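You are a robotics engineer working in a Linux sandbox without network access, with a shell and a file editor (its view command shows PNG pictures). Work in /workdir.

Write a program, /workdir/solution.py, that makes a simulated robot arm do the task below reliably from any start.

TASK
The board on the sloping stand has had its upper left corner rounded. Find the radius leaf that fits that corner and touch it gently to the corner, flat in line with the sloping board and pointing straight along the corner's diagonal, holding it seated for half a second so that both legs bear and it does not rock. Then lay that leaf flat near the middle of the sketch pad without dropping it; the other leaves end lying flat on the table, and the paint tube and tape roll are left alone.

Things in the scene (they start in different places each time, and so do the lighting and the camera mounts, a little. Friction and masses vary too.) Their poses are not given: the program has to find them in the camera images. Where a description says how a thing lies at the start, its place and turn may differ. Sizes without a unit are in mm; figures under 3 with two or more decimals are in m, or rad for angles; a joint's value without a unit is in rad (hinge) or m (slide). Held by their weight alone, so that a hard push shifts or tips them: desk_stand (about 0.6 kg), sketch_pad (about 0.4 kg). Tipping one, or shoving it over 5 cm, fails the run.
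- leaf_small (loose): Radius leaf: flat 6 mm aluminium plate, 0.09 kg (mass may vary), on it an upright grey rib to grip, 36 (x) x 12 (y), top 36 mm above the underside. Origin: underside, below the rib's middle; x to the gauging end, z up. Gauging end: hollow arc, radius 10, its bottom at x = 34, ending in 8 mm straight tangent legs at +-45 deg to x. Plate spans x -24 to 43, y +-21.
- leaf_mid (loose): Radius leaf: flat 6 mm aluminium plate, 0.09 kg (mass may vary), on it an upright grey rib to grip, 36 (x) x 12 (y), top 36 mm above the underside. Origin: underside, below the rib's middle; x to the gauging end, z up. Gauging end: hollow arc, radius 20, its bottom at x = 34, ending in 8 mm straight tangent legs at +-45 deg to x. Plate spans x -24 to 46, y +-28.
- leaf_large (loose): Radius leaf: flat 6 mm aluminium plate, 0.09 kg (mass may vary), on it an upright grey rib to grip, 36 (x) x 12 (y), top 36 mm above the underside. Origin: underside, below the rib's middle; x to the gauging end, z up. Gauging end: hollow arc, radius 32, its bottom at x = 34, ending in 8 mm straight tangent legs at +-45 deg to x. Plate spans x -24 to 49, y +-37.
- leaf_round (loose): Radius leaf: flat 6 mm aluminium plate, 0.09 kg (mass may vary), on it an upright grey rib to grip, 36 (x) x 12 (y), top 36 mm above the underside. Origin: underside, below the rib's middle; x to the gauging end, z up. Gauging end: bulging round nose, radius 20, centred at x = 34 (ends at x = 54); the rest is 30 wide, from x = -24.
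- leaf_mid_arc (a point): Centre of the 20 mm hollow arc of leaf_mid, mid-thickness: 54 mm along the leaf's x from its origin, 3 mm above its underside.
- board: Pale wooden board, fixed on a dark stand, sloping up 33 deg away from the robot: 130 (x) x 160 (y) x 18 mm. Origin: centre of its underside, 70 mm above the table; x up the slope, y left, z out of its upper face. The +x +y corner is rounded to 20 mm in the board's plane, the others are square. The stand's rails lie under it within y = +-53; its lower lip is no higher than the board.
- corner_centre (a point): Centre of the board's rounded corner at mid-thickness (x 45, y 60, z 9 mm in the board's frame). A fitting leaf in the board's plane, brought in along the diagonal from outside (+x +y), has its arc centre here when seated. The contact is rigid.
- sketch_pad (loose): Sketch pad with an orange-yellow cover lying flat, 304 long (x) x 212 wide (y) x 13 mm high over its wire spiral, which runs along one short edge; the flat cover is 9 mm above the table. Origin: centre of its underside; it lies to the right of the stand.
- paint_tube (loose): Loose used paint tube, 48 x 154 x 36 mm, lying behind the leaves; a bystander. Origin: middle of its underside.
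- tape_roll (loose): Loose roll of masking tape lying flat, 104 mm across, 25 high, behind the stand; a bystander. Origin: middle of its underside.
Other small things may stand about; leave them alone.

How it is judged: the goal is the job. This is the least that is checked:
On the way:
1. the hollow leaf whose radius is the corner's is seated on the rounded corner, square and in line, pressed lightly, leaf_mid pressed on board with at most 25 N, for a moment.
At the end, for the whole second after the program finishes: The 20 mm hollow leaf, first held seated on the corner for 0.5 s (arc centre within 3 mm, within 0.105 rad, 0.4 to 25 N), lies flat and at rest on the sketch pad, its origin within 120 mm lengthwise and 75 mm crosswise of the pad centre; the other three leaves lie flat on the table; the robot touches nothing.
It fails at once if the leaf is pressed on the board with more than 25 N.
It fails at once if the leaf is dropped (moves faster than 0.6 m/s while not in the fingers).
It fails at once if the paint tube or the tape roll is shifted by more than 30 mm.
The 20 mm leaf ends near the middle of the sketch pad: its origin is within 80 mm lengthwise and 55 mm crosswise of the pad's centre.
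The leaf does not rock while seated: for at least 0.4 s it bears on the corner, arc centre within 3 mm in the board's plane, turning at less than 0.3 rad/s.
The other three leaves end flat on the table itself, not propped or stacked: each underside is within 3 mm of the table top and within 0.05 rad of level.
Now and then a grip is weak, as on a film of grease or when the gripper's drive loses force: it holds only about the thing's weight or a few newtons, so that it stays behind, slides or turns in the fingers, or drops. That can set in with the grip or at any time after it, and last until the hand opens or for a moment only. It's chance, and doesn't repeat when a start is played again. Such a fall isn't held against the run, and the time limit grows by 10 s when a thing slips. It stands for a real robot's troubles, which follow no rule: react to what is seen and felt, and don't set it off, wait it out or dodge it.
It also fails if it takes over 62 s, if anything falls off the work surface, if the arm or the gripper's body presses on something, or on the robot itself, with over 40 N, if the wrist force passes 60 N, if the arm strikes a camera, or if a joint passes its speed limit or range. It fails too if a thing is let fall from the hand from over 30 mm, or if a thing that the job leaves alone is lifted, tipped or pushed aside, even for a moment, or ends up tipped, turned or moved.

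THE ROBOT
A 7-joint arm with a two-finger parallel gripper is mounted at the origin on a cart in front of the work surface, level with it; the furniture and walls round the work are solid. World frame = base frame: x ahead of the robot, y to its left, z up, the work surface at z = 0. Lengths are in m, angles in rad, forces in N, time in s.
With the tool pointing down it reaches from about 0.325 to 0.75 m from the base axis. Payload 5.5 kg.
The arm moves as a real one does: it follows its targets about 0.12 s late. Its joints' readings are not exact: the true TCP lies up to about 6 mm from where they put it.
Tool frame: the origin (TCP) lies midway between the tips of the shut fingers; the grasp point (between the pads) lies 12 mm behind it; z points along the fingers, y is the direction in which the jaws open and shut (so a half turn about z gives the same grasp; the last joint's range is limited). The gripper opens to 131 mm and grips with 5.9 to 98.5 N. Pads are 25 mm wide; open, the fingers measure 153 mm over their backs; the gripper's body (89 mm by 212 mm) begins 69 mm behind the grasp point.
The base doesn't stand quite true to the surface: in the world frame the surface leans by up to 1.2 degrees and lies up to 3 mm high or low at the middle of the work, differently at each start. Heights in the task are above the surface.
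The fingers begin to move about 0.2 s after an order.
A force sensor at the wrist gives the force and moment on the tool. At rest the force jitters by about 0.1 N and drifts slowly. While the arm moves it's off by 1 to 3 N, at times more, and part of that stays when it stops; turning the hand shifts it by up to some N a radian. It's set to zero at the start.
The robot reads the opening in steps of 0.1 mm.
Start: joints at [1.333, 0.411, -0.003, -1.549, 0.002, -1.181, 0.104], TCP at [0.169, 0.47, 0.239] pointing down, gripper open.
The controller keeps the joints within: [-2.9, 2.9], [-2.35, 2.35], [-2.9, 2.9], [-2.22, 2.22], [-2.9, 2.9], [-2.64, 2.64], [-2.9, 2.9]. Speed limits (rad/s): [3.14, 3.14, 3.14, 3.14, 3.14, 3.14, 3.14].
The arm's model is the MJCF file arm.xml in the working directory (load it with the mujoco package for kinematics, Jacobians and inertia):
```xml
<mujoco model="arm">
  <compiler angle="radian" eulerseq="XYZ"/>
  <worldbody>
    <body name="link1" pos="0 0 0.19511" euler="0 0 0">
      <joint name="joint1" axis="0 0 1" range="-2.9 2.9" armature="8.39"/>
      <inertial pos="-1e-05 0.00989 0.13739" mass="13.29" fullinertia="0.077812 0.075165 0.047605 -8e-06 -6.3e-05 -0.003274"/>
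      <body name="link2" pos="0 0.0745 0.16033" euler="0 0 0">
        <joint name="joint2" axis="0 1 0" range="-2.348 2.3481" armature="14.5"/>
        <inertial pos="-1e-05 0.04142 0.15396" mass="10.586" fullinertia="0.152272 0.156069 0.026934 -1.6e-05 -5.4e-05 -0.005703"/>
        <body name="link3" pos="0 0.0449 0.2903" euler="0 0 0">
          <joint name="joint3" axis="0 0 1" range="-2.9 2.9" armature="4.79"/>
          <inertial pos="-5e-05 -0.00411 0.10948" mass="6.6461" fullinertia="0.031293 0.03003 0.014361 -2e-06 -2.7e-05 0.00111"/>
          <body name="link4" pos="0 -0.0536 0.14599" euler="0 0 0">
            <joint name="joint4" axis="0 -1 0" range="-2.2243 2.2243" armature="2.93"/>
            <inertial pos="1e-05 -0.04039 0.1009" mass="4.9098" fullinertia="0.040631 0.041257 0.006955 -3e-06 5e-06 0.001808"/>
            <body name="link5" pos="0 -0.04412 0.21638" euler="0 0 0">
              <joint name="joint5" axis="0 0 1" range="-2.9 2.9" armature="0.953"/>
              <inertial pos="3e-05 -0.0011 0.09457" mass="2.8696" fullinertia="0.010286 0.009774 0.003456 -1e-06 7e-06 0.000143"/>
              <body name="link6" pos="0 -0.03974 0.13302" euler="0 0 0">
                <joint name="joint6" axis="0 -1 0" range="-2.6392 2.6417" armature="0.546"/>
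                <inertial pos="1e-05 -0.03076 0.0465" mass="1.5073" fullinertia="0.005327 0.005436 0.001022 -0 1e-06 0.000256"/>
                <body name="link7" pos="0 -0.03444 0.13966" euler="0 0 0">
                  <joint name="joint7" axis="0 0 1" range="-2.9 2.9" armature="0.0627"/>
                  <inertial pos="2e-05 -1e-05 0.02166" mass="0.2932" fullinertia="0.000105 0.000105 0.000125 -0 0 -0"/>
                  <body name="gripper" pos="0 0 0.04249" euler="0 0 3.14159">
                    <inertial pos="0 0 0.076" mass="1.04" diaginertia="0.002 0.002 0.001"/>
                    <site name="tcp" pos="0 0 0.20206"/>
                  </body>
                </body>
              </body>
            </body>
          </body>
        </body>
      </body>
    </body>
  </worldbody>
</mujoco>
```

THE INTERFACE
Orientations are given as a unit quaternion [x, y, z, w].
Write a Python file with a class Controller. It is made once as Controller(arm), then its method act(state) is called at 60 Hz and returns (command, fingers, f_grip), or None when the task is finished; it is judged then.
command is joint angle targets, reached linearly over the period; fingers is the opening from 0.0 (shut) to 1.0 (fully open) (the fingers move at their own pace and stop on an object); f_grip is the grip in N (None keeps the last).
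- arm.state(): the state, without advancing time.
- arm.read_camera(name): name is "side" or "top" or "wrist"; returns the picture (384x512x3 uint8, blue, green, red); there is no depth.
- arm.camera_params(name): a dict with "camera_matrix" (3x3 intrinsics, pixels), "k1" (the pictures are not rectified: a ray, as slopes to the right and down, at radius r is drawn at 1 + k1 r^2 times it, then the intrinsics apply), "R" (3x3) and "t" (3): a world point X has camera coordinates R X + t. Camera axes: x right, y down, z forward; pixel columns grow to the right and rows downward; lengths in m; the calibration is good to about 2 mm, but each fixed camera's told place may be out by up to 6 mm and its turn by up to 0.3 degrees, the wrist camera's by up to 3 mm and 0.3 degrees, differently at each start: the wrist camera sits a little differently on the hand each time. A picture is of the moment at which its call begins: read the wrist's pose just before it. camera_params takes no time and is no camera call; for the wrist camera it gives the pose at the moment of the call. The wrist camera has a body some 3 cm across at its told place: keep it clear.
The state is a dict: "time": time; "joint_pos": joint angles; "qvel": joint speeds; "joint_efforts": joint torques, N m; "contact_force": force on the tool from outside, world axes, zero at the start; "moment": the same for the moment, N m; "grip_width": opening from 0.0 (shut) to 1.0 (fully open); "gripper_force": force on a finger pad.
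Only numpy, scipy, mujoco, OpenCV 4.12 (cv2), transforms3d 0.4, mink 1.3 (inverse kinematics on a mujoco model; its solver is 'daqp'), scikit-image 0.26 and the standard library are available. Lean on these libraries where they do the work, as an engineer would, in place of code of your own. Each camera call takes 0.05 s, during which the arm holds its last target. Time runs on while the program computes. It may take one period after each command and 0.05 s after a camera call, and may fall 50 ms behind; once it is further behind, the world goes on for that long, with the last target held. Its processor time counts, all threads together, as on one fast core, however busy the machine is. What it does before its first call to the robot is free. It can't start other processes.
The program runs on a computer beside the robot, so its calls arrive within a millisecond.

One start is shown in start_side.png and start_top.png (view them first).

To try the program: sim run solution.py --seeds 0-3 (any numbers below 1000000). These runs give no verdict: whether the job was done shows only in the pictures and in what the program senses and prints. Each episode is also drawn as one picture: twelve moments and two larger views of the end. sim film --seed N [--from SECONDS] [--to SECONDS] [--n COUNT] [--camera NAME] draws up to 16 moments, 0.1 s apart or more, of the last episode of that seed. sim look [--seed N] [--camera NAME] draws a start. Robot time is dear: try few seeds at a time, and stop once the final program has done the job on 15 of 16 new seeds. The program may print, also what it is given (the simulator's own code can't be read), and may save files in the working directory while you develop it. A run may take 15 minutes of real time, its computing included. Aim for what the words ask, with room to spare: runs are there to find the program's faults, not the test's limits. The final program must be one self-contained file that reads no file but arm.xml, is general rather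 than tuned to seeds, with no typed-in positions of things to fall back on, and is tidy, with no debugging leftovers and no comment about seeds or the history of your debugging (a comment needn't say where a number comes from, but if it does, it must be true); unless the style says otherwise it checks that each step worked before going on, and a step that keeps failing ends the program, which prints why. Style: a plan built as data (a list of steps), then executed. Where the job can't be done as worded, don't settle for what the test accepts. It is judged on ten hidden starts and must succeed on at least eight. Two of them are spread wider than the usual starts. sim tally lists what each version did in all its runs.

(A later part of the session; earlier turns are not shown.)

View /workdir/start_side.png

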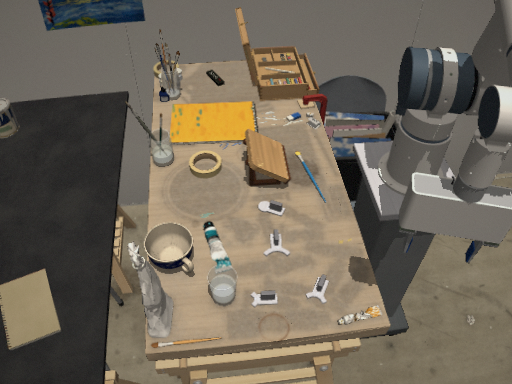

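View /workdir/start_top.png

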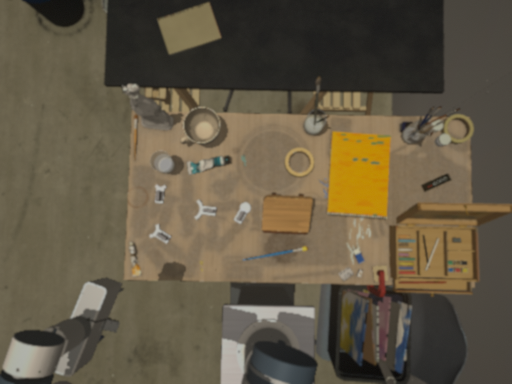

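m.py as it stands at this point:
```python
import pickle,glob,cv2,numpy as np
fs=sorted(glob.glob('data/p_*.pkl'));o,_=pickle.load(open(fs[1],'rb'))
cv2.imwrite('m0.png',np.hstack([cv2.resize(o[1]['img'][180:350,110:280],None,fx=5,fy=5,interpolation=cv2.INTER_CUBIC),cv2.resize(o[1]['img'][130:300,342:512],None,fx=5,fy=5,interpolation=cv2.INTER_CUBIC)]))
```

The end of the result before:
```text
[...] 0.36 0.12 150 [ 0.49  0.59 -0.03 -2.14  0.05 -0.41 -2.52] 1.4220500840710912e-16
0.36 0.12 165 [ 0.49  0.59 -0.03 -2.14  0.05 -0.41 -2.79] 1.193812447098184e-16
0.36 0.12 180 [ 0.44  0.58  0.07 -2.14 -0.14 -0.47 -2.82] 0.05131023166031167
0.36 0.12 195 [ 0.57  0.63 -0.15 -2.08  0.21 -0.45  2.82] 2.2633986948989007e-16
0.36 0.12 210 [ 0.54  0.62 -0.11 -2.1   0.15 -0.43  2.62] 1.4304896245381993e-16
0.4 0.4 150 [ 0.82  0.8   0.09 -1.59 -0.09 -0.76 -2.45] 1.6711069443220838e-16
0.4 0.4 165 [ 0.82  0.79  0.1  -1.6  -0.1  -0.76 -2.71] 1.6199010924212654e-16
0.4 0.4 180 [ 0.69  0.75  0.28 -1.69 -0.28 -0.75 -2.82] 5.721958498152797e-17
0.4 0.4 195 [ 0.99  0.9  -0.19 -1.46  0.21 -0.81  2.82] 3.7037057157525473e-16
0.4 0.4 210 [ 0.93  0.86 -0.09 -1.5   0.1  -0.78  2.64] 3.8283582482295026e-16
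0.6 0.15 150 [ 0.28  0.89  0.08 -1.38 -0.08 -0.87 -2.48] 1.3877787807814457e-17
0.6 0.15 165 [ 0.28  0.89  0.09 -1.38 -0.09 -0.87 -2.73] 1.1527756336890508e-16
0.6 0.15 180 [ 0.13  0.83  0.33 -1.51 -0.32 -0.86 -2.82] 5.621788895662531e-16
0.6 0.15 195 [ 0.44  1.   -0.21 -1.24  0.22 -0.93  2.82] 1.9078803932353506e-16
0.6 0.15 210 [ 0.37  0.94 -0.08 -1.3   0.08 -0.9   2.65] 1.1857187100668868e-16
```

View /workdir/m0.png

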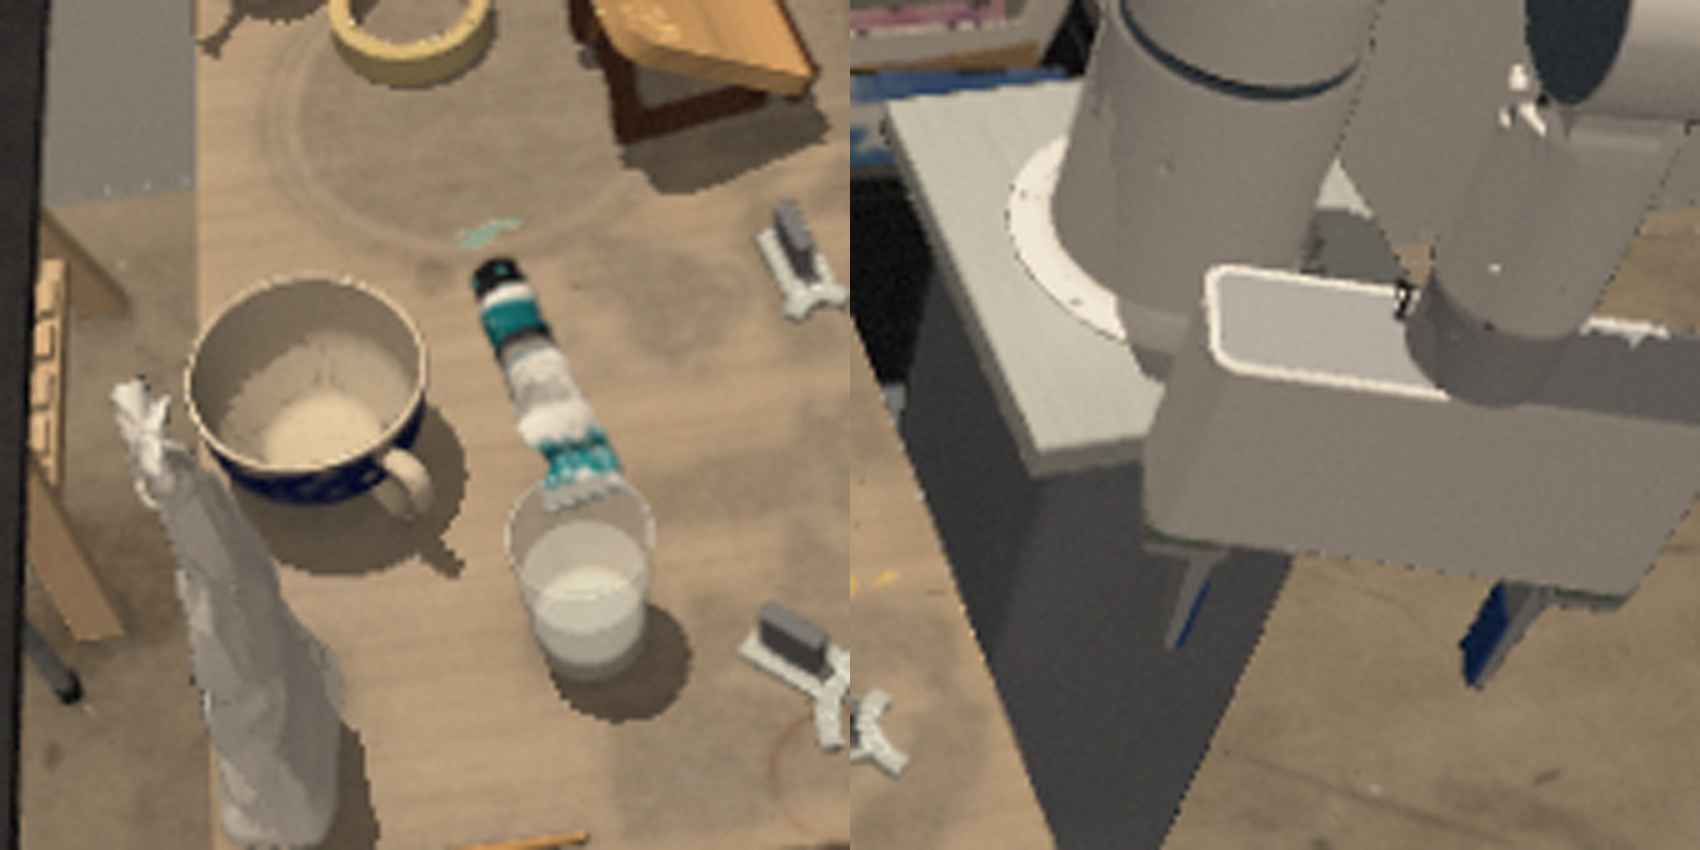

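```bash
cd /workdir; cat > part1.py <<'E'
"""Seat the 20 mm radius leaf on the board's rounded corner, then lay it on the sketch pad.

The top camera gives the rough layout. The wrist camera fits the known outlines of the leaf and
the board, so that the one is placed relative to the other and calibration errors cancel. The
wrist force sensor makes the contacts. The job is the list PLAN at the end of this file.
"""
from collections import Counter, namedtuple

import cv2
import mink
import mujoco
import numpy as np
from scipy.ndimage import gaussian_filter1d
from scipy.optimize import least_squares
from scipy.spatial.transform import Rotation
from skimage.feature import peak_local_max

cv2.setNumThreads(1)

MM = 1e-3
DT = 1 / 60


# ---------------------------------------------------------------- poses (4x4 matrices)

def pose(position=(0, 0, 0), rotvec=(0, 0, 0)):
    matrix = np.eye(4)
    matrix[:3, :3] = Rotation.from_rotvec(rotvec).as_matrix()
    matrix[:3, 3] = position
    return matrix


def shift(x=0.0, y=0.0, z=0.0):
    return pose((x, y, z))


def transform(matrix, points):
    return np.asarray(points) @ matrix[:3, :3].T + matrix[:3, 3]


def between(start, end):
    """Translation and rotation vector of `end` in the frame of `start`."""
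    relative = np.linalg.inv(start) @ end
    return relative[:3, 3], Rotation.from_matrix(relative[:3, :3]).as_rotvec()


def heading(matrix):
    return np.arctan2(matrix[1, 0], matrix[0, 0])


def level(position, yaw):
    return pose(position, (0, 0, yaw))


FLIP = pose(rotvec=(np.pi, 0, 0))  # turns a z-up frame into a tool frame that points down


# ---------------------------------------------------------------- shapes

class Prism:
    """An anticlockwise outline extruded from `low` to `high` (mm), with samples along it."""

    def __init__(self, outline, low, high, spacing=1.5):
        self.outline = np.asarray(outline, float) * MM
        self.low, self.high = low * MM, high * MM
        points, tangents = [], []
        for a, b in zip(self.outline, np.roll(self.outline, -1, axis=0)):
            length = np.linalg.norm(b - a)
            count = max(1, round(length / (spacing * MM)))
            points += [a + (b - a) * (i + 0.5) / count for i in range(count)]
            tangents += [(b - a) / length] * count
        self.points, self.tangents = np.array(points), np.array(tangents)
        self.normals = self.tangents[:, ::-1] * (1, -1)

    def face(self, z):
        return np.c_[self.outline, np.full(len(self.outline), z)]

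    def rim(self, eye):
        """Points and tangents of the outline as seen from `eye`, which is above the prism."""
        wall_seen = np.sum((eye[:2] - self.points) * self.normals, axis=1) > 0
        return (np.c_[self.points, np.where(wall_seen, self.low, self.high)],
                np.c_[self.tangents, np.zeros(len(self.points))])


def arc(centre, radius, first, last, count=13):
    angles = np.radians(np.linspace(first, last, count))
    return np.asarray(centre) + radius * np.c_[np.cos(angles), np.sin(angles)]


def rectangle(x0, x1, y0, y1):
    return [(x0, y0), (x1, y0), (x1, y1), (x0, y1)]


def hollow_outline(radius, band=12, leg=8, half_shank=15):
    centre = (34 + radius, 0)
    inner = arc(centre, radius, 180, 135, 7)
    join = min(np.degrees(np.arcsin(half_shank / (radius + band))), 44)
    outer = arc(centre, radius + band, 135, 180 - join, 4)
    along_leg = leg * np.sqrt([0.5, 0.5])
    left = np.vstack([inner, inner[-1] + along_leg, outer[0] + along_leg, outer, (-24, half_shank)])
    return np.vstack([left, left[:0:-1] * (1, -1)])


RIB = Prism(rectangle(-18, 18, -6, 6), 6, 36)
LEAVES = {
    "small": [Prism(hollow_outline(10), 0, 6), RIB],
    "mid": [Prism(hollow_outline(20), 0, 6), RIB],
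    "large": [Prism(hollow_outline(32), 0, 6), RIB],
    "round": [Prism([(-24, 15), (-24, -15), *arc((34, 0), 20, -131, 131, 25)], 0, 6), RIB],
}
WANTED = "mid"  # its radius is the corner's
LEAF = LEAVES[WANTED]
ARC_CENTRE = shift(0.054, 0, 0.003)

BOARD = [Prism([(-65, -80), (65, -80), *arc((45, 60), 20, 0, 90), (-65, 80)], 0, 18, spacing=2.5)]
BOARD_ON_STAND = pose((0, 0, 0.070), (0, -np.radians(33), 0))
CORNER = pose((0.045, 0.060, 0.009), (0, 0, -0.75 * np.pi))  # x points in along the diagonal
PAD_SIZE = (0.304, 0.212)
PAD_TOP = 0.009


def finger_shapes(gap):
    """Generous boxes round the fingers, in the tool frame."""
    half = gap / MM / 2
    return [Prism(rectangle(-16, 16, y, y + 19), -75, 3, spacing=50) for y in (half - 3, -half - 16)]


# ---------------------------------------------------------------- vision

OPEN_VIEW = 0.18  # below this slope of ray the wrist camera sees the gripper's body


def warmth_of(colour):
    """Red against blue: the same in light and shadow, and rising from leaf to table, board, pad."""
    return (colour[..., 2] - colour[..., 0]) / (colour[..., 2] + colour[..., 0] + 4)


def sample(image, pixels, fill=0):
    pixels = pixels.astype(np.float32)
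    return cv2.remap(image, pixels[..., 0], pixels[..., 1], cv2.INTER_LINEAR, borderValue=fill)


class View:
    """A picture with its calibration and a mask of the pixels that the hand doesn't hide."""

    def __init__(self, image, params, tool=None, gap=0.0):
        self.image = image.astype(np.float32)
        self.warmth = warmth_of(self.image)
        self.matrix, self.k1 = np.asarray(params["camera_matrix"]), params["k1"]
        self.rotation, self.offset = np.asarray(params["R"]), np.asarray(params["t"])
        self.eye = -self.rotation.T @ self.offset
        self.tool = tool
        self.clear = np.ones(image.shape[:2], np.float32)
        if tool is not None:
            self.clear[int(self.matrix[1, 2] + OPEN_VIEW * self.matrix[1, 1]):] = 0
            self.hide(finger_shapes(gap), tool)

    def project(self, points):
        local = points @ self.rotation.T + self.offset
        slopes = local[..., :2] / local[..., 2:]
        slopes = slopes * (1 + self.k1 * np.minimum(np.sum(slopes ** 2, axis=-1, keepdims=True), 2))
        return slopes * np.diag(self.matrix)[:2] + self.matrix[:2, 2]

    def silhouette(self, prisms, where):
        mask = np.zeros(self.clear.shape, np.uint8)
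        for prism in prisms:
            for z in np.linspace(prism.low, prism.high, 8):
                corners = self.project(transform(where, prism.face(z)))
                cv2.fillPoly(mask, [np.round(corners * 16).astype(np.int32)], 1, shift=4)
        return mask

    def hide(self, prisms, where):
        self.clear[cv2.dilate(self.silhouette(prisms, where), np.ones((3, 3), np.uint8)) > 0] = 0


class Map:
    """A view's warmth on a plane, as a grid about the origin of `frame`; rows run along its x."""

    def __init__(self, view, frame, half_size, cell):
        self.frame, self.cell = frame, cell
        x, y = (np.arange(-round(half / cell), round(half / cell) + 1) * cell for half in half_size)
        self.points = transform(frame, np.stack(np.meshgrid(x, y, 0, indexing="ij"), -1)[:, :, 0])
        pixels = view.project(self.points)
        self.seen = sample(view.clear, pixels) > 0.99
        self.warmth = sample(view.warmth, pixels)

    def ramp(self, zero, one):
        return (np.clip((self.warmth - zero) / (one - zero), 0, 1) * self.seen).astype(np.float32)

    def leaf_like(self, table):
        return self.ramp(table - 0.035, table - 0.12)

    def pad_like(self, table):
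        return self.ramp(table + 0.28, table + 0.34)

    def board_like(self, table):
        return self.ramp(table + 0.03, table + 0.10) * (1 - self.pad_like(table))

    def match(self, evidence, outline, yaws, margin):
        """For each cell, the best correlation of the outline set there, and the yaw that gives it."""
        reach = int((np.linalg.norm(outline, axis=1).max() + margin) / self.cell)
        padded = cv2.copyMakeBorder(evidence, *[reach] * 4, cv2.BORDER_CONSTANT, value=0)
        ring = cv2.getStructuringElement(cv2.MORPH_ELLIPSE, (2 * round(margin / self.cell) + 1,) * 2)
        scores = []
        for yaw in yaws:
            corners = (outline @ level((0, 0, 0), yaw)[:2, :2].T / self.cell + reach + 0.5) * 4 - 0.5
            fine = np.zeros((8 * reach + 4,) * 2, np.float32)
            cv2.fillPoly(fine, [np.round(corners[:, ::-1]).astype(np.int32)], 1)
            inside = cv2.resize(fine, None, fx=0.25, fy=0.25, interpolation=cv2.INTER_AREA)
            outside = cv2.dilate(inside, ring) - inside
            template = inside / inside.sum() - outside / outside.sum()
            scores.append(cv2.matchTemplate(padded, template, cv2.TM_CCORR))
        return np.max(scores, axis=0), np.asarray(yaws)[np.argmax(scores, axis=0)]


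def match_board(grid, table):
    """The board's rough pose in a level map at its height, or None."""
    outline = transform(BOARD_ON_STAND, BOARD[0].face(0.009))[:, :2]
    score, yaw = grid.match(grid.board_like(table), outline, np.radians(np.arange(-42, 43, 3)), 0.016)
    best = np.unravel_index(score.argmax(), score.shape)
    if score[best] < 0.45:
        return None
    return level((*grid.points[best][:2], 0), yaw[best]) @ BOARD_ON_STAND


def match_pad(grid, table):
    """The pad's pose in a level map at its height, x along its length, or None."""
    mask = (grid.pad_like(table) > 0.5).astype(np.uint8)
    contours, _ = cv2.findContours(mask, cv2.RETR_EXTERNAL, cv2.CHAIN_APPROX_SIMPLE)
    if not contours:
        return None
    cells = max(contours, key=cv2.contourArea)[:, 0]
    centre, size, angle = cv2.minAreaRect(grid.points[cells[:, 1], cells[:, 0], :2].astype(np.float32))
    if np.abs(np.sort(size)[::-1] - PAD_SIZE).max() > 0.04:
        return None
    return level((*centre, PAD_TOP), np.radians(angle + (90 if size[1] > size[0] else 0)))


Sighting = namedtuple("Sighting", "pose score lead")


def match_leaves(grid, table):
    """Leaf-like things in a map at plate height, the likeliest to be the wanted leaf first.

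    `lead` is by how much the wanted leaf's outline matches better than any other leaf's.
    """
    evidence, yaws = grid.leaf_like(table), np.radians(np.arange(0, 360, 10))
    matches = {name: grid.match(evidence, shape[0].outline, yaws, 0.008) for name, shape in LEAVES.items()}
    score, yaw = matches.pop(WANTED)
    near = np.ones((2 * round(0.016 / grid.cell) + 1,) * 2, np.uint8)
    rival = cv2.dilate(np.max([other for other, _ in matches.values()], axis=0), near)
    peaks = peak_local_max(score, round(0.03 / grid.cell), threshold_abs=0.35, exclude_border=False)
    found = []
    for cell in map(tuple, peaks):
        where = grid.frame @ pose((0, 0, -LEAF[0].high), (0, 0, yaw[cell]))
        where[:3, 3] += grid.points[cell] - grid.frame[:3, 3]
        found.append(Sighting(where, score[cell], score[cell] - rival[cell]))
    return sorted(found, key=lambda sighting: -(sighting.score + 3 * sighting.lead))


def find_edges(view, prisms, where, reach, neutral):
    """Search `reach` pixels across the expected outline for the thing's edge.

    Returns model points, the edge pixels found for them, the outline's normals there, and how many
    points were searched. `neutral` says that the thing is greyer than all round it.
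    """
    eye = transform(np.linalg.inv(where), view.eye)
    points, tangents = (np.vstack(part) for part in zip(*(prism.rim(eye) for prism in prisms)))
    pixels = view.project(transform(where, points))
    along = view.project(transform(where, points + MM * tangents)) - pixels
    normals = along[:, ::-1] * (-1, 1) / np.linalg.norm(along, axis=1, keepdims=True)
    step, side = 0.25, 10
    offsets = np.arange(-reach / step - side, reach / step + side + 1) * step
    lines = pixels[:, None] + offsets[:, None] * normals[:, None]
    covered = sample(view.silhouette(prisms, where), (pixels + 2.5 * normals)[None])[0] > 0
    keep = ~covered & (sample(view.clear, lines)[:, np.abs(offsets) <= 3].min(axis=1) > 0.99)
    if not keep.any():
        return points[keep], pixels[keep], normals[keep], 0
    points, pixels, normals, lines = points[keep], pixels[keep], normals[keep], lines[keep]

    colours = sample(view.image, lines)
    change = gaussian_filter1d(warmth_of(colours), 3, axis=1, order=1) / step
    if not neutral:
        darkening = -gaussian_filter1d(np.log(colours.sum(axis=2) + 10), 3, axis=1, order=1) / step
        change = np.abs(change) + 0.05 * np.maximum(darkening, 0)
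    change *= sample(view.clear, lines) > 0.99
    best = side + np.argmax((change * np.exp(-0.5 * (offsets / reach) ** 2))[:, side:-side], axis=1)
    rows = np.arange(len(points))

    # Colours mix linearly across the blurred edge: find where the mixture is half and half.
    window = colours[rows[:, None], best[:, None] + np.arange(-side, side + 1)]
    inner, outer = window[:, :2].mean(axis=1), window[:, -2:].mean(axis=1)
    axis = outer - inner
    if neutral:  # blind to brightness, so that the thing's shaded walls count as the thing
        axis -= inner * (np.sum(axis * inner, axis=1) / (np.sum(inner ** 2, axis=1) + 1))[:, None]
    mixture = np.einsum("nkc,nc->nk", window - inner[:, None], axis)
    mixture /= np.sum((outer - inner) * axis, axis=1, keepdims=True) + 1e-6
    offset = offsets[best] + (0.5 - np.clip(mixture, 0, 1)).sum(axis=1) * step
    good = change[rows, best] > 0.012
    return points[good], (pixels + offset[:, None] * normals)[good], normals[good], len(points)


Fit = namedtuple("Fit", "pose support")


def fit_outline(views, prisms, guess, spread, neutral, reaches=(8, 4, 2, 2), pivot=np.eye(4)):
    """Refine a pose so that the outline lies on the edges in all the views.

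    `spread` is how far the guess may be out, as three shifts and three turns in the frame `pivot`
    of the thing. `support` is the share of the visible outline that ends up on an edge.
    """
    spread = np.append(spread, 0.3)  # the last unknown is an all-round swelling, in pixels
    before, after = guess @ pivot, np.linalg.inv(pivot)

    def placed(x):
        return before @ pose(x[:3] * spread[:3], x[3:6] * spread[3:6]) @ after

    def misses(x, edges):
        where = placed(x)
        return np.concatenate([
            np.sum((view.project(transform(where, points)) - pixels) * normals, axis=1) + x[6] * spread[6]
            for view, (points, pixels, normals, _) in zip(views, edges)])

    def residuals(x, edges, scale):
        miss = misses(x, edges) / scale
        return np.append(np.sign(miss) * np.sqrt(np.log1p(miss ** 2)), x)  # Cauchy loss, and the prior

    x = np.zeros(7)
    for reach in reaches:
        edges = [find_edges(view, prisms, placed(x), reach, neutral) for view in views]
        if sum(len(edge[0]) for edge in edges) < 20:
            return Fit(guess, 0.0)
        x = least_squares(residuals, x, args=(edges, reach / 4), max_nfev=12, ftol=1e-4).x
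    return Fit(placed(x), np.sum(np.abs(misses(x, edges)) < 0.8) / sum(edge[3] for edge in edges))
E
cat > tv.py <<'E'
from part1 import *
import pickle,glob,time
np.set_printoptions(precision=4,suppress=True,linewidth=170)
m=mujoco.MjModel.from_xml_path('arm.xml');d=mujoco.MjData(m)
def fk(q):
    d.qpos[:]=q;mujoco.mj_kinematics(m,d);M=np.eye(4);M[:3,3]=d.site_xpos[0];M[:3,:3]=d.site_xmat[0].reshape(3,3);return M
def draw(v,items,S=3,neutral=True):
    im=cv2.resize(v.image.astype(np.uint8),None,fx=S,fy=S,interpolation=cv2.INTER_CUBIC)
    im[cv2.resize(v.clear,None,fx=S,fy=S)<.5]//=2
    for pr,w in items:
        pts,px,n,_=find_edges(v,pr,w,2,pr is not BOARD)
        for a,b in zip(v.project(transform(w,pts)),px):
            cv2.circle(im,tuple(np.round((b+.5)*S-.5).astype(int)),1,(0,255,0) if np.linalg.norm(a-b)<.8 else (0,0,255),-1)
    return im[:270*S]
if __name__=='__main__':
  ims=[]
  for f in sorted(glob.glob('data/p_*.pkl')):
    o,_=pickle.load(open(f,'rb'));t0=time.time()
    top=View(o[0]['img'],o[0]['P'])
    g=Map(top,shift(.52,0,.006),(.26,.58),.003);table=np.median(g.warmth)
    L=match_leaves(g,table);B=match_board(Map(top,shift(.52,0,.078),(.26,.58),.004),table);P=match_pad(g,table)
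    print('\ntable',table,'t',time.time()-t0,'board',B[:3,3],heading(B),'pad',P[:3,3],heading(P))
    for l in L: print('  ',l.pose[:3,3],'%.2f %.2f %.3f'%(heading(l.pose),l.score,l.lead))
    W=[View(v['img'],v['P'],fk(v['q']),.131) for v in o[2:7]]
    tw=np.median(W[0].warmth[W[0].clear>0])
    for w in W[:3]:
        t0=time.time();ls=match_leaves(Map(w,shift(*L[0].pose[:2,3],.006),(.07,.07),.0015),tw)
        if ls:
            l=ls[0];fs={k:fit_outline([w],s,l.pose,(.005,.005,.006,.01,.01,.1),True) for k,s in LEAVES.items()}
            print(' wrist',l.pose[:3,3],'%.2f %.3f'%(l.score,l.lead),fs['mid'].pose[:3,3],'%.3f'%heading(fs['mid'].pose),{k:round(float(v.support),2) for k,v in fs.items()},time.time()-t0)
            if w is W[0]: a=draw(w,[(LEAF,fs['mid'].pose)],2)
    w=W[3];t0=time.time();b=match_board(Map(w,shift(*B[:2,3],.078),(.13,.13),.002),tw)
    if b is not None:
        F=fit_outline([w],BOARD,b,(.008,.008,.008,.015,.015,.05),False,(12,6,3,2));print(' board',b[:3,3],F.pose[:3,3],between(level((0,0,0),heading(F.pose))@BOARD_ON_STAND,F.pose)[1],heading(F.pose),F.support,time.time()-t0)
        ims.append(np.hstack([a,draw(w,[(BOARD,F.pose)],2)]))
  cv2.imwrite('m0.png',np.vstack(ims[:4]))
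E
python tv.py
```

View /workdir/m0.png

```text

table 0.19914015 t 0.44200968742370605 board [0.48  0.028 0.07 ] -0.20943951023931953 pad [ 0.5595 -0.2021  0.009 ] 3.0676535811912147
   [0.385 0.42  0.   ] -1.22 0.75 0.049
   [0.556 0.198 0.   ] 0.70 0.74 -0.072
   [0.424 0.306 0.   ] -2.62 0.71 -0.084
   [0.658 0.195 0.   ] 1.75 0.59 -0.059
   [ 0.328 -0.312  0.   ] 0.52 0.57 -0.056
   [0.622 0.291 0.   ] -1.05 0.51 -0.043
   [ 0.766 -0.489  0.   ] -1.57 0.50 -0.040
   [0.64  0.366 0.   ] 2.27 0.46 -0.035
   [ 0.274 -0.267  0.   ] 2.09 0.46 -0.041
   [ 0.343 -0.057  0.   ] 2.09 0.40 -0.041
   [ 0.778 -0.141  0.   ] -1.92 0.35 -0.033
   [0.397 0.171 0.   ] 0.87 0.67 -0.152
 wrist [0.3955 0.3975 0.    ] 0.38 -0.034 [0.4038 0.4093 0.0028] -2.876 {'small': 0.35, 'mid': 0.54, 'large': 0.38, 'round': 0.29} 0.6554336547851562
 board [0.47  0.034 0.07 ] [0.4631 0.036  0.067 ] [-0.0037  0.0647  0.0001] -0.1757589672454951 0.8177777777777778 0.13462209701538086

table 0.23249142 t 0.39185285568237305 board [ 0.52  -0.008  0.07 ] 0.15707963267948966 pad [ 0.5569 -0.2743  0.009 ] 3.12808004053484
   [0.334 0.345 0.   ] 3.14 0.79 0.079
   [0.484 0.159 0.   ] 1.75 0.75 -0.063
   [ 0.763 -0.474  0.   ] -2.62 0.51 -0.011
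   [0.619 0.276 0.   ] -1.22 0.52 -0.021
   [0.529 0.411 0.   ] 2.44 0.69 -0.080
   [0.631 0.372 0.   ] 2.44 0.46 -0.007
   [ 0.769 -0.132  0.   ] -1.75 0.60 -0.053
   [ 0.322 -0.306  0.   ] 0.52 0.55 -0.047
   [0.652 0.18  0.   ] 1.75 0.59 -0.061
   [ 0.331 -0.033  0.   ] -1.05 0.40 -0.037
   [0.772 0.402 0.   ] -1.75 0.39 -0.041
   [0.415 0.201 0.   ] -1.92 0.66 -0.156
 board [ 0.548 -0.006  0.07 ] [ 0.5342 -0.0095  0.0697] [ 0.0214  0.1215 -0.0013] 0.15858377322336067 0.6578947368421053 0.1684577465057373

table 0.18561982 t 0.430863618850708 board [0.424 0.012 0.07 ] -0.20943951023931953 pad [ 0.5674 -0.1844  0.009 ] 0.027390399590815604
   [0.478 0.309 0.   ] 2.62 0.76 0.065
   [0.373 0.378 0.   ] -1.40 0.71 -0.057
   [0.475 0.192 0.   ] 2.62 0.68 -0.071
   [0.631 0.276 0.   ] -1.05 0.50 -0.031
   [ 0.328 -0.312  0.   ] 0.52 0.54 -0.052
   [0.664 0.177 0.   ] 1.75 0.58 -0.071
   [ 0.766 -0.486  0.   ] -1.75 0.41 -0.020
   [0.649 0.363 0.   ] 2.79 0.36 -0.015
   [ 0.271 -0.267  0.   ] 1.92 0.42 -0.039
   [ 0.337 -0.039  0.   ] -1.05 0.40 -0.040
   [ 0.772 -0.144  0.   ] -1.75 0.35 -0.029
   [0.565 0.129 0.   ] -2.79 0.62 -0.164
 wrist [0.469  0.3165 0.    ] 0.79 0.084 [0.4703 0.3151 0.0056] 2.594 {'small': 0.84, 'mid': 0.98, 'large': 0.59, 'round': 0.56} 0.4746592044830322
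 wrist [0.469  0.3135 0.    ] 0.73 0.063 [0.4698 0.3138 0.0068] 2.593 {'small': 0.72, 'mid': 0.99, 'large': 0.64, 'round': 0.57} 0.5554883480072021
 wrist [0.472 0.315 0.   ] 0.73 0.032 [0.472  0.314  0.0081] 2.587 {'small': 0.85, 'mid': 0.99, 'large': 0.72, 'round': 0.83} 0.5409440994262695
 board [0.436 0.016 0.07 ] [0.4301 0.0154 0.0697] [ 0.0262  0.0592 -0.0008] -0.21576491622014957 0.8571428571428571 0.1721956729888916

table 0.17444414 t 0.38923120498657227 board [0.552 0.012 0.07 ] 0.05235987755982989 pad [ 0.5434 -0.2635  0.009 ] 3.086093708053087
   [0.43 0.39 0.  ] -1.92 0.76 0.065
   [0.436 0.144 0.   ] -1.75 0.74 -0.058
   [0.517 0.186 0.   ] 0.52 0.70 -0.074
   [0.658 0.168 0.   ] 1.75 0.59 -0.048
   [0.619 0.261 0.   ] -1.05 0.50 -0.032
   [ 0.325 -0.318  0.   ] 0.52 0.55 -0.053
   [0.625 0.363 0.   ] -0.70 0.41 -0.011
   [ 0.766 -0.492  0.   ] -1.75 0.42 -0.029
   [ 0.271 -0.273  0.   ] 1.75 0.39 -0.033
   [ 0.772 -0.147  0.   ] -1.75 0.37 -0.031
   [ 0.334 -0.048  0.   ] -1.05 0.40 -0.041
   [0.514 0.396 0.   ] 2.09 0.65 -0.148
 wrist [0.43  0.402 0.   ] 0.77 0.069 [ 0.4305  0.4023 -0.0006] -2.003 {'small': 0.68, 'mid': 0.92, 'large': 0.54, 'round': 0.5} 0.5111956596374512
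 wrist [0.4285 0.4005 0.    ] 0.68 0.023 [0.43   0.4007 0.0001] -2.008 {'small': 0.75, 'mid': 0.98, 'large': 0.72, 'round': 0.67} 0.49953293800354004
 wrist [0.43   0.3915 0.    ] 0.60 -0.024 [ 0.4275  0.3951 -0.004 ] 1.106 {'small': 0.65, 'mid': 0.57, 'large': 0.41, 'round': 0.45} 0.5212078094482422
 board [0.558 0.02  0.07 ] [0.5645 0.0208 0.0706] [-0.0514  0.077   0.002 ] 0.024462042278898914 0.6359649122807017 0.1753711700439453

table 0.19300719 t 0.3679163455963135 board [ 0.652 -0.064  0.07 ] -0.20943951023931953 pad [ 0.5598 -0.304   0.009 ] 3.0910028460484846
   [0.532 0.258 0.   ] -2.09 0.76 0.052
   [0.559 0.405 0.   ] 1.22 0.71 -0.019
   [ 0.319 -0.312  0.   ] 0.52 0.64 -0.042
   [ 0.769 -0.141  0.   ] -1.75 0.67 -0.054
   [ 0.748 -0.486  0.   ] 0.17 0.54 -0.029
   [0.625 0.366 0.   ] 2.09 0.48 -0.012
   [0.766 0.237 0.   ] 1.57 0.54 -0.035
   [0.646 0.186 0.   ] 1.57 0.59 -0.056
   [0.622 0.285 0.   ] -1.22 0.54 -0.053
   [0.424 0.414 0.   ] 3.14 0.66 -0.095
   [0.274 0.555 0.   ] -1.57 0.45 -0.031
   [0.436 0.177 0.   ] -2.79 0.65 -0.114
   [0.772 0.396 0.   ] -1.75 0.40 -0.037
   [ 0.334 -0.06   0.   ] 2.09 0.38 -0.043
   [ 0.397 -0.321  0.   ] -1.75 0.36 -0.041
   [0.766 0.543 0.   ] 1.57 0.42 -0.093
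 wrist [0.5365 0.261  0.    ] 0.89 0.087 [ 0.5365  0.2613 -0.0026] -2.051 {'small': 0.71, 'mid': 1.0, 'large': 0.62, 'round': 0.58} 0.45008206367492676
 wrist [0.5365 0.261  0.    ] 0.89 0.104 [ 0.5355  0.26   -0.0018] -2.050 {'small': 0.73, 'mid': 0.99, 'large': 0.58, 'round': 0.57} 0.4741477966308594
 wrist [0.538 0.261 0.   ] 0.88 0.083 [ 0.5379  0.2609 -0.0013] -2.052 {'small': 0.73, 'mid': 1.0, 'large': 0.63, 'round': 0.59} 0.47206592559814453

table 0.22478794 t 0.3288257122039795 board [0.532 0.004 0.07 ] -0.1047197551196598 pad [ 0.5583 -0.2028  0.009 ] 3.0648207767396975
   [0.415 0.297 0.   ] 0.00 0.70 0.037
   [ 0.325 -0.309  0.   ] 0.52 0.63 -0.023
   [0.478 0.411 0.   ] 1.92 0.67 -0.056
   [ 0.766 -0.498  0.   ] 1.75 0.55 -0.024
   [0.766 0.237 0.   ] 1.57 0.59 -0.048
   [0.652 0.168 0.   ] 1.57 0.59 -0.049
   [0.646 0.402 0.   ] -0.52 0.47 -0.016
   [ 0.772 -0.141  0.   ] -1.75 0.60 -0.060
   [0.637 0.363 0.   ] 2.44 0.47 -0.023
   [0.424 0.153 0.   ] 0.00 0.61 -0.071
   [0.634 0.27  0.   ] -1.40 0.53 -0.057
   [ 0.409 -0.333  0.   ] 1.75 0.44 -0.032
   [0.553 0.165 0.   ] 1.75 0.61 -0.094
   [ 0.271 -0.264  0.   ] 1.75 0.46 -0.056
   [ 0.388 -0.468  0.   ] -1.40 0.38 -0.038
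   [ 0.337 -0.057  0.   ] 2.09 0.37 -0.035
   [0.325 0.477 0.   ] -2.79 0.37 -0.046
   [0.766 0.555 0.   ] -1.57 0.46 -0.119
   [0.274 0.543 0.   ] 1.57 0.46 -0.122
 wrist [0.4165 0.3015 0.    ] 0.83 0.096 [ 0.4156  0.302  -0.0019] 0.036 {'small': 0.7, 'mid': 0.96, 'large': 0.6, 'round': 0.58} 0.3305208683013916
 wrist [0.4165 0.3015 0.    ] 0.74 0.063 [0.4152 0.301  0.0024] 0.034 {'small': 0.7, 'mid': 0.99, 'large': 0.49, 'round': 0.47} 0.40755486488342285
 wrist [0.418 0.3   0.   ] 0.78 0.073 [ 0.4174  0.3023 -0.0004] 0.028 {'small': 0.58, 'mid': 0.99, 'large': 0.52, 'round': 0.44} 0.5088658332824707
 board [0.542 0.002 0.07 ] [0.5486 0.0015 0.0692] [-0.0196  0.1065  0.001 ] -0.09014926733963284 0.7236842105263158 0.18063569068908691
```

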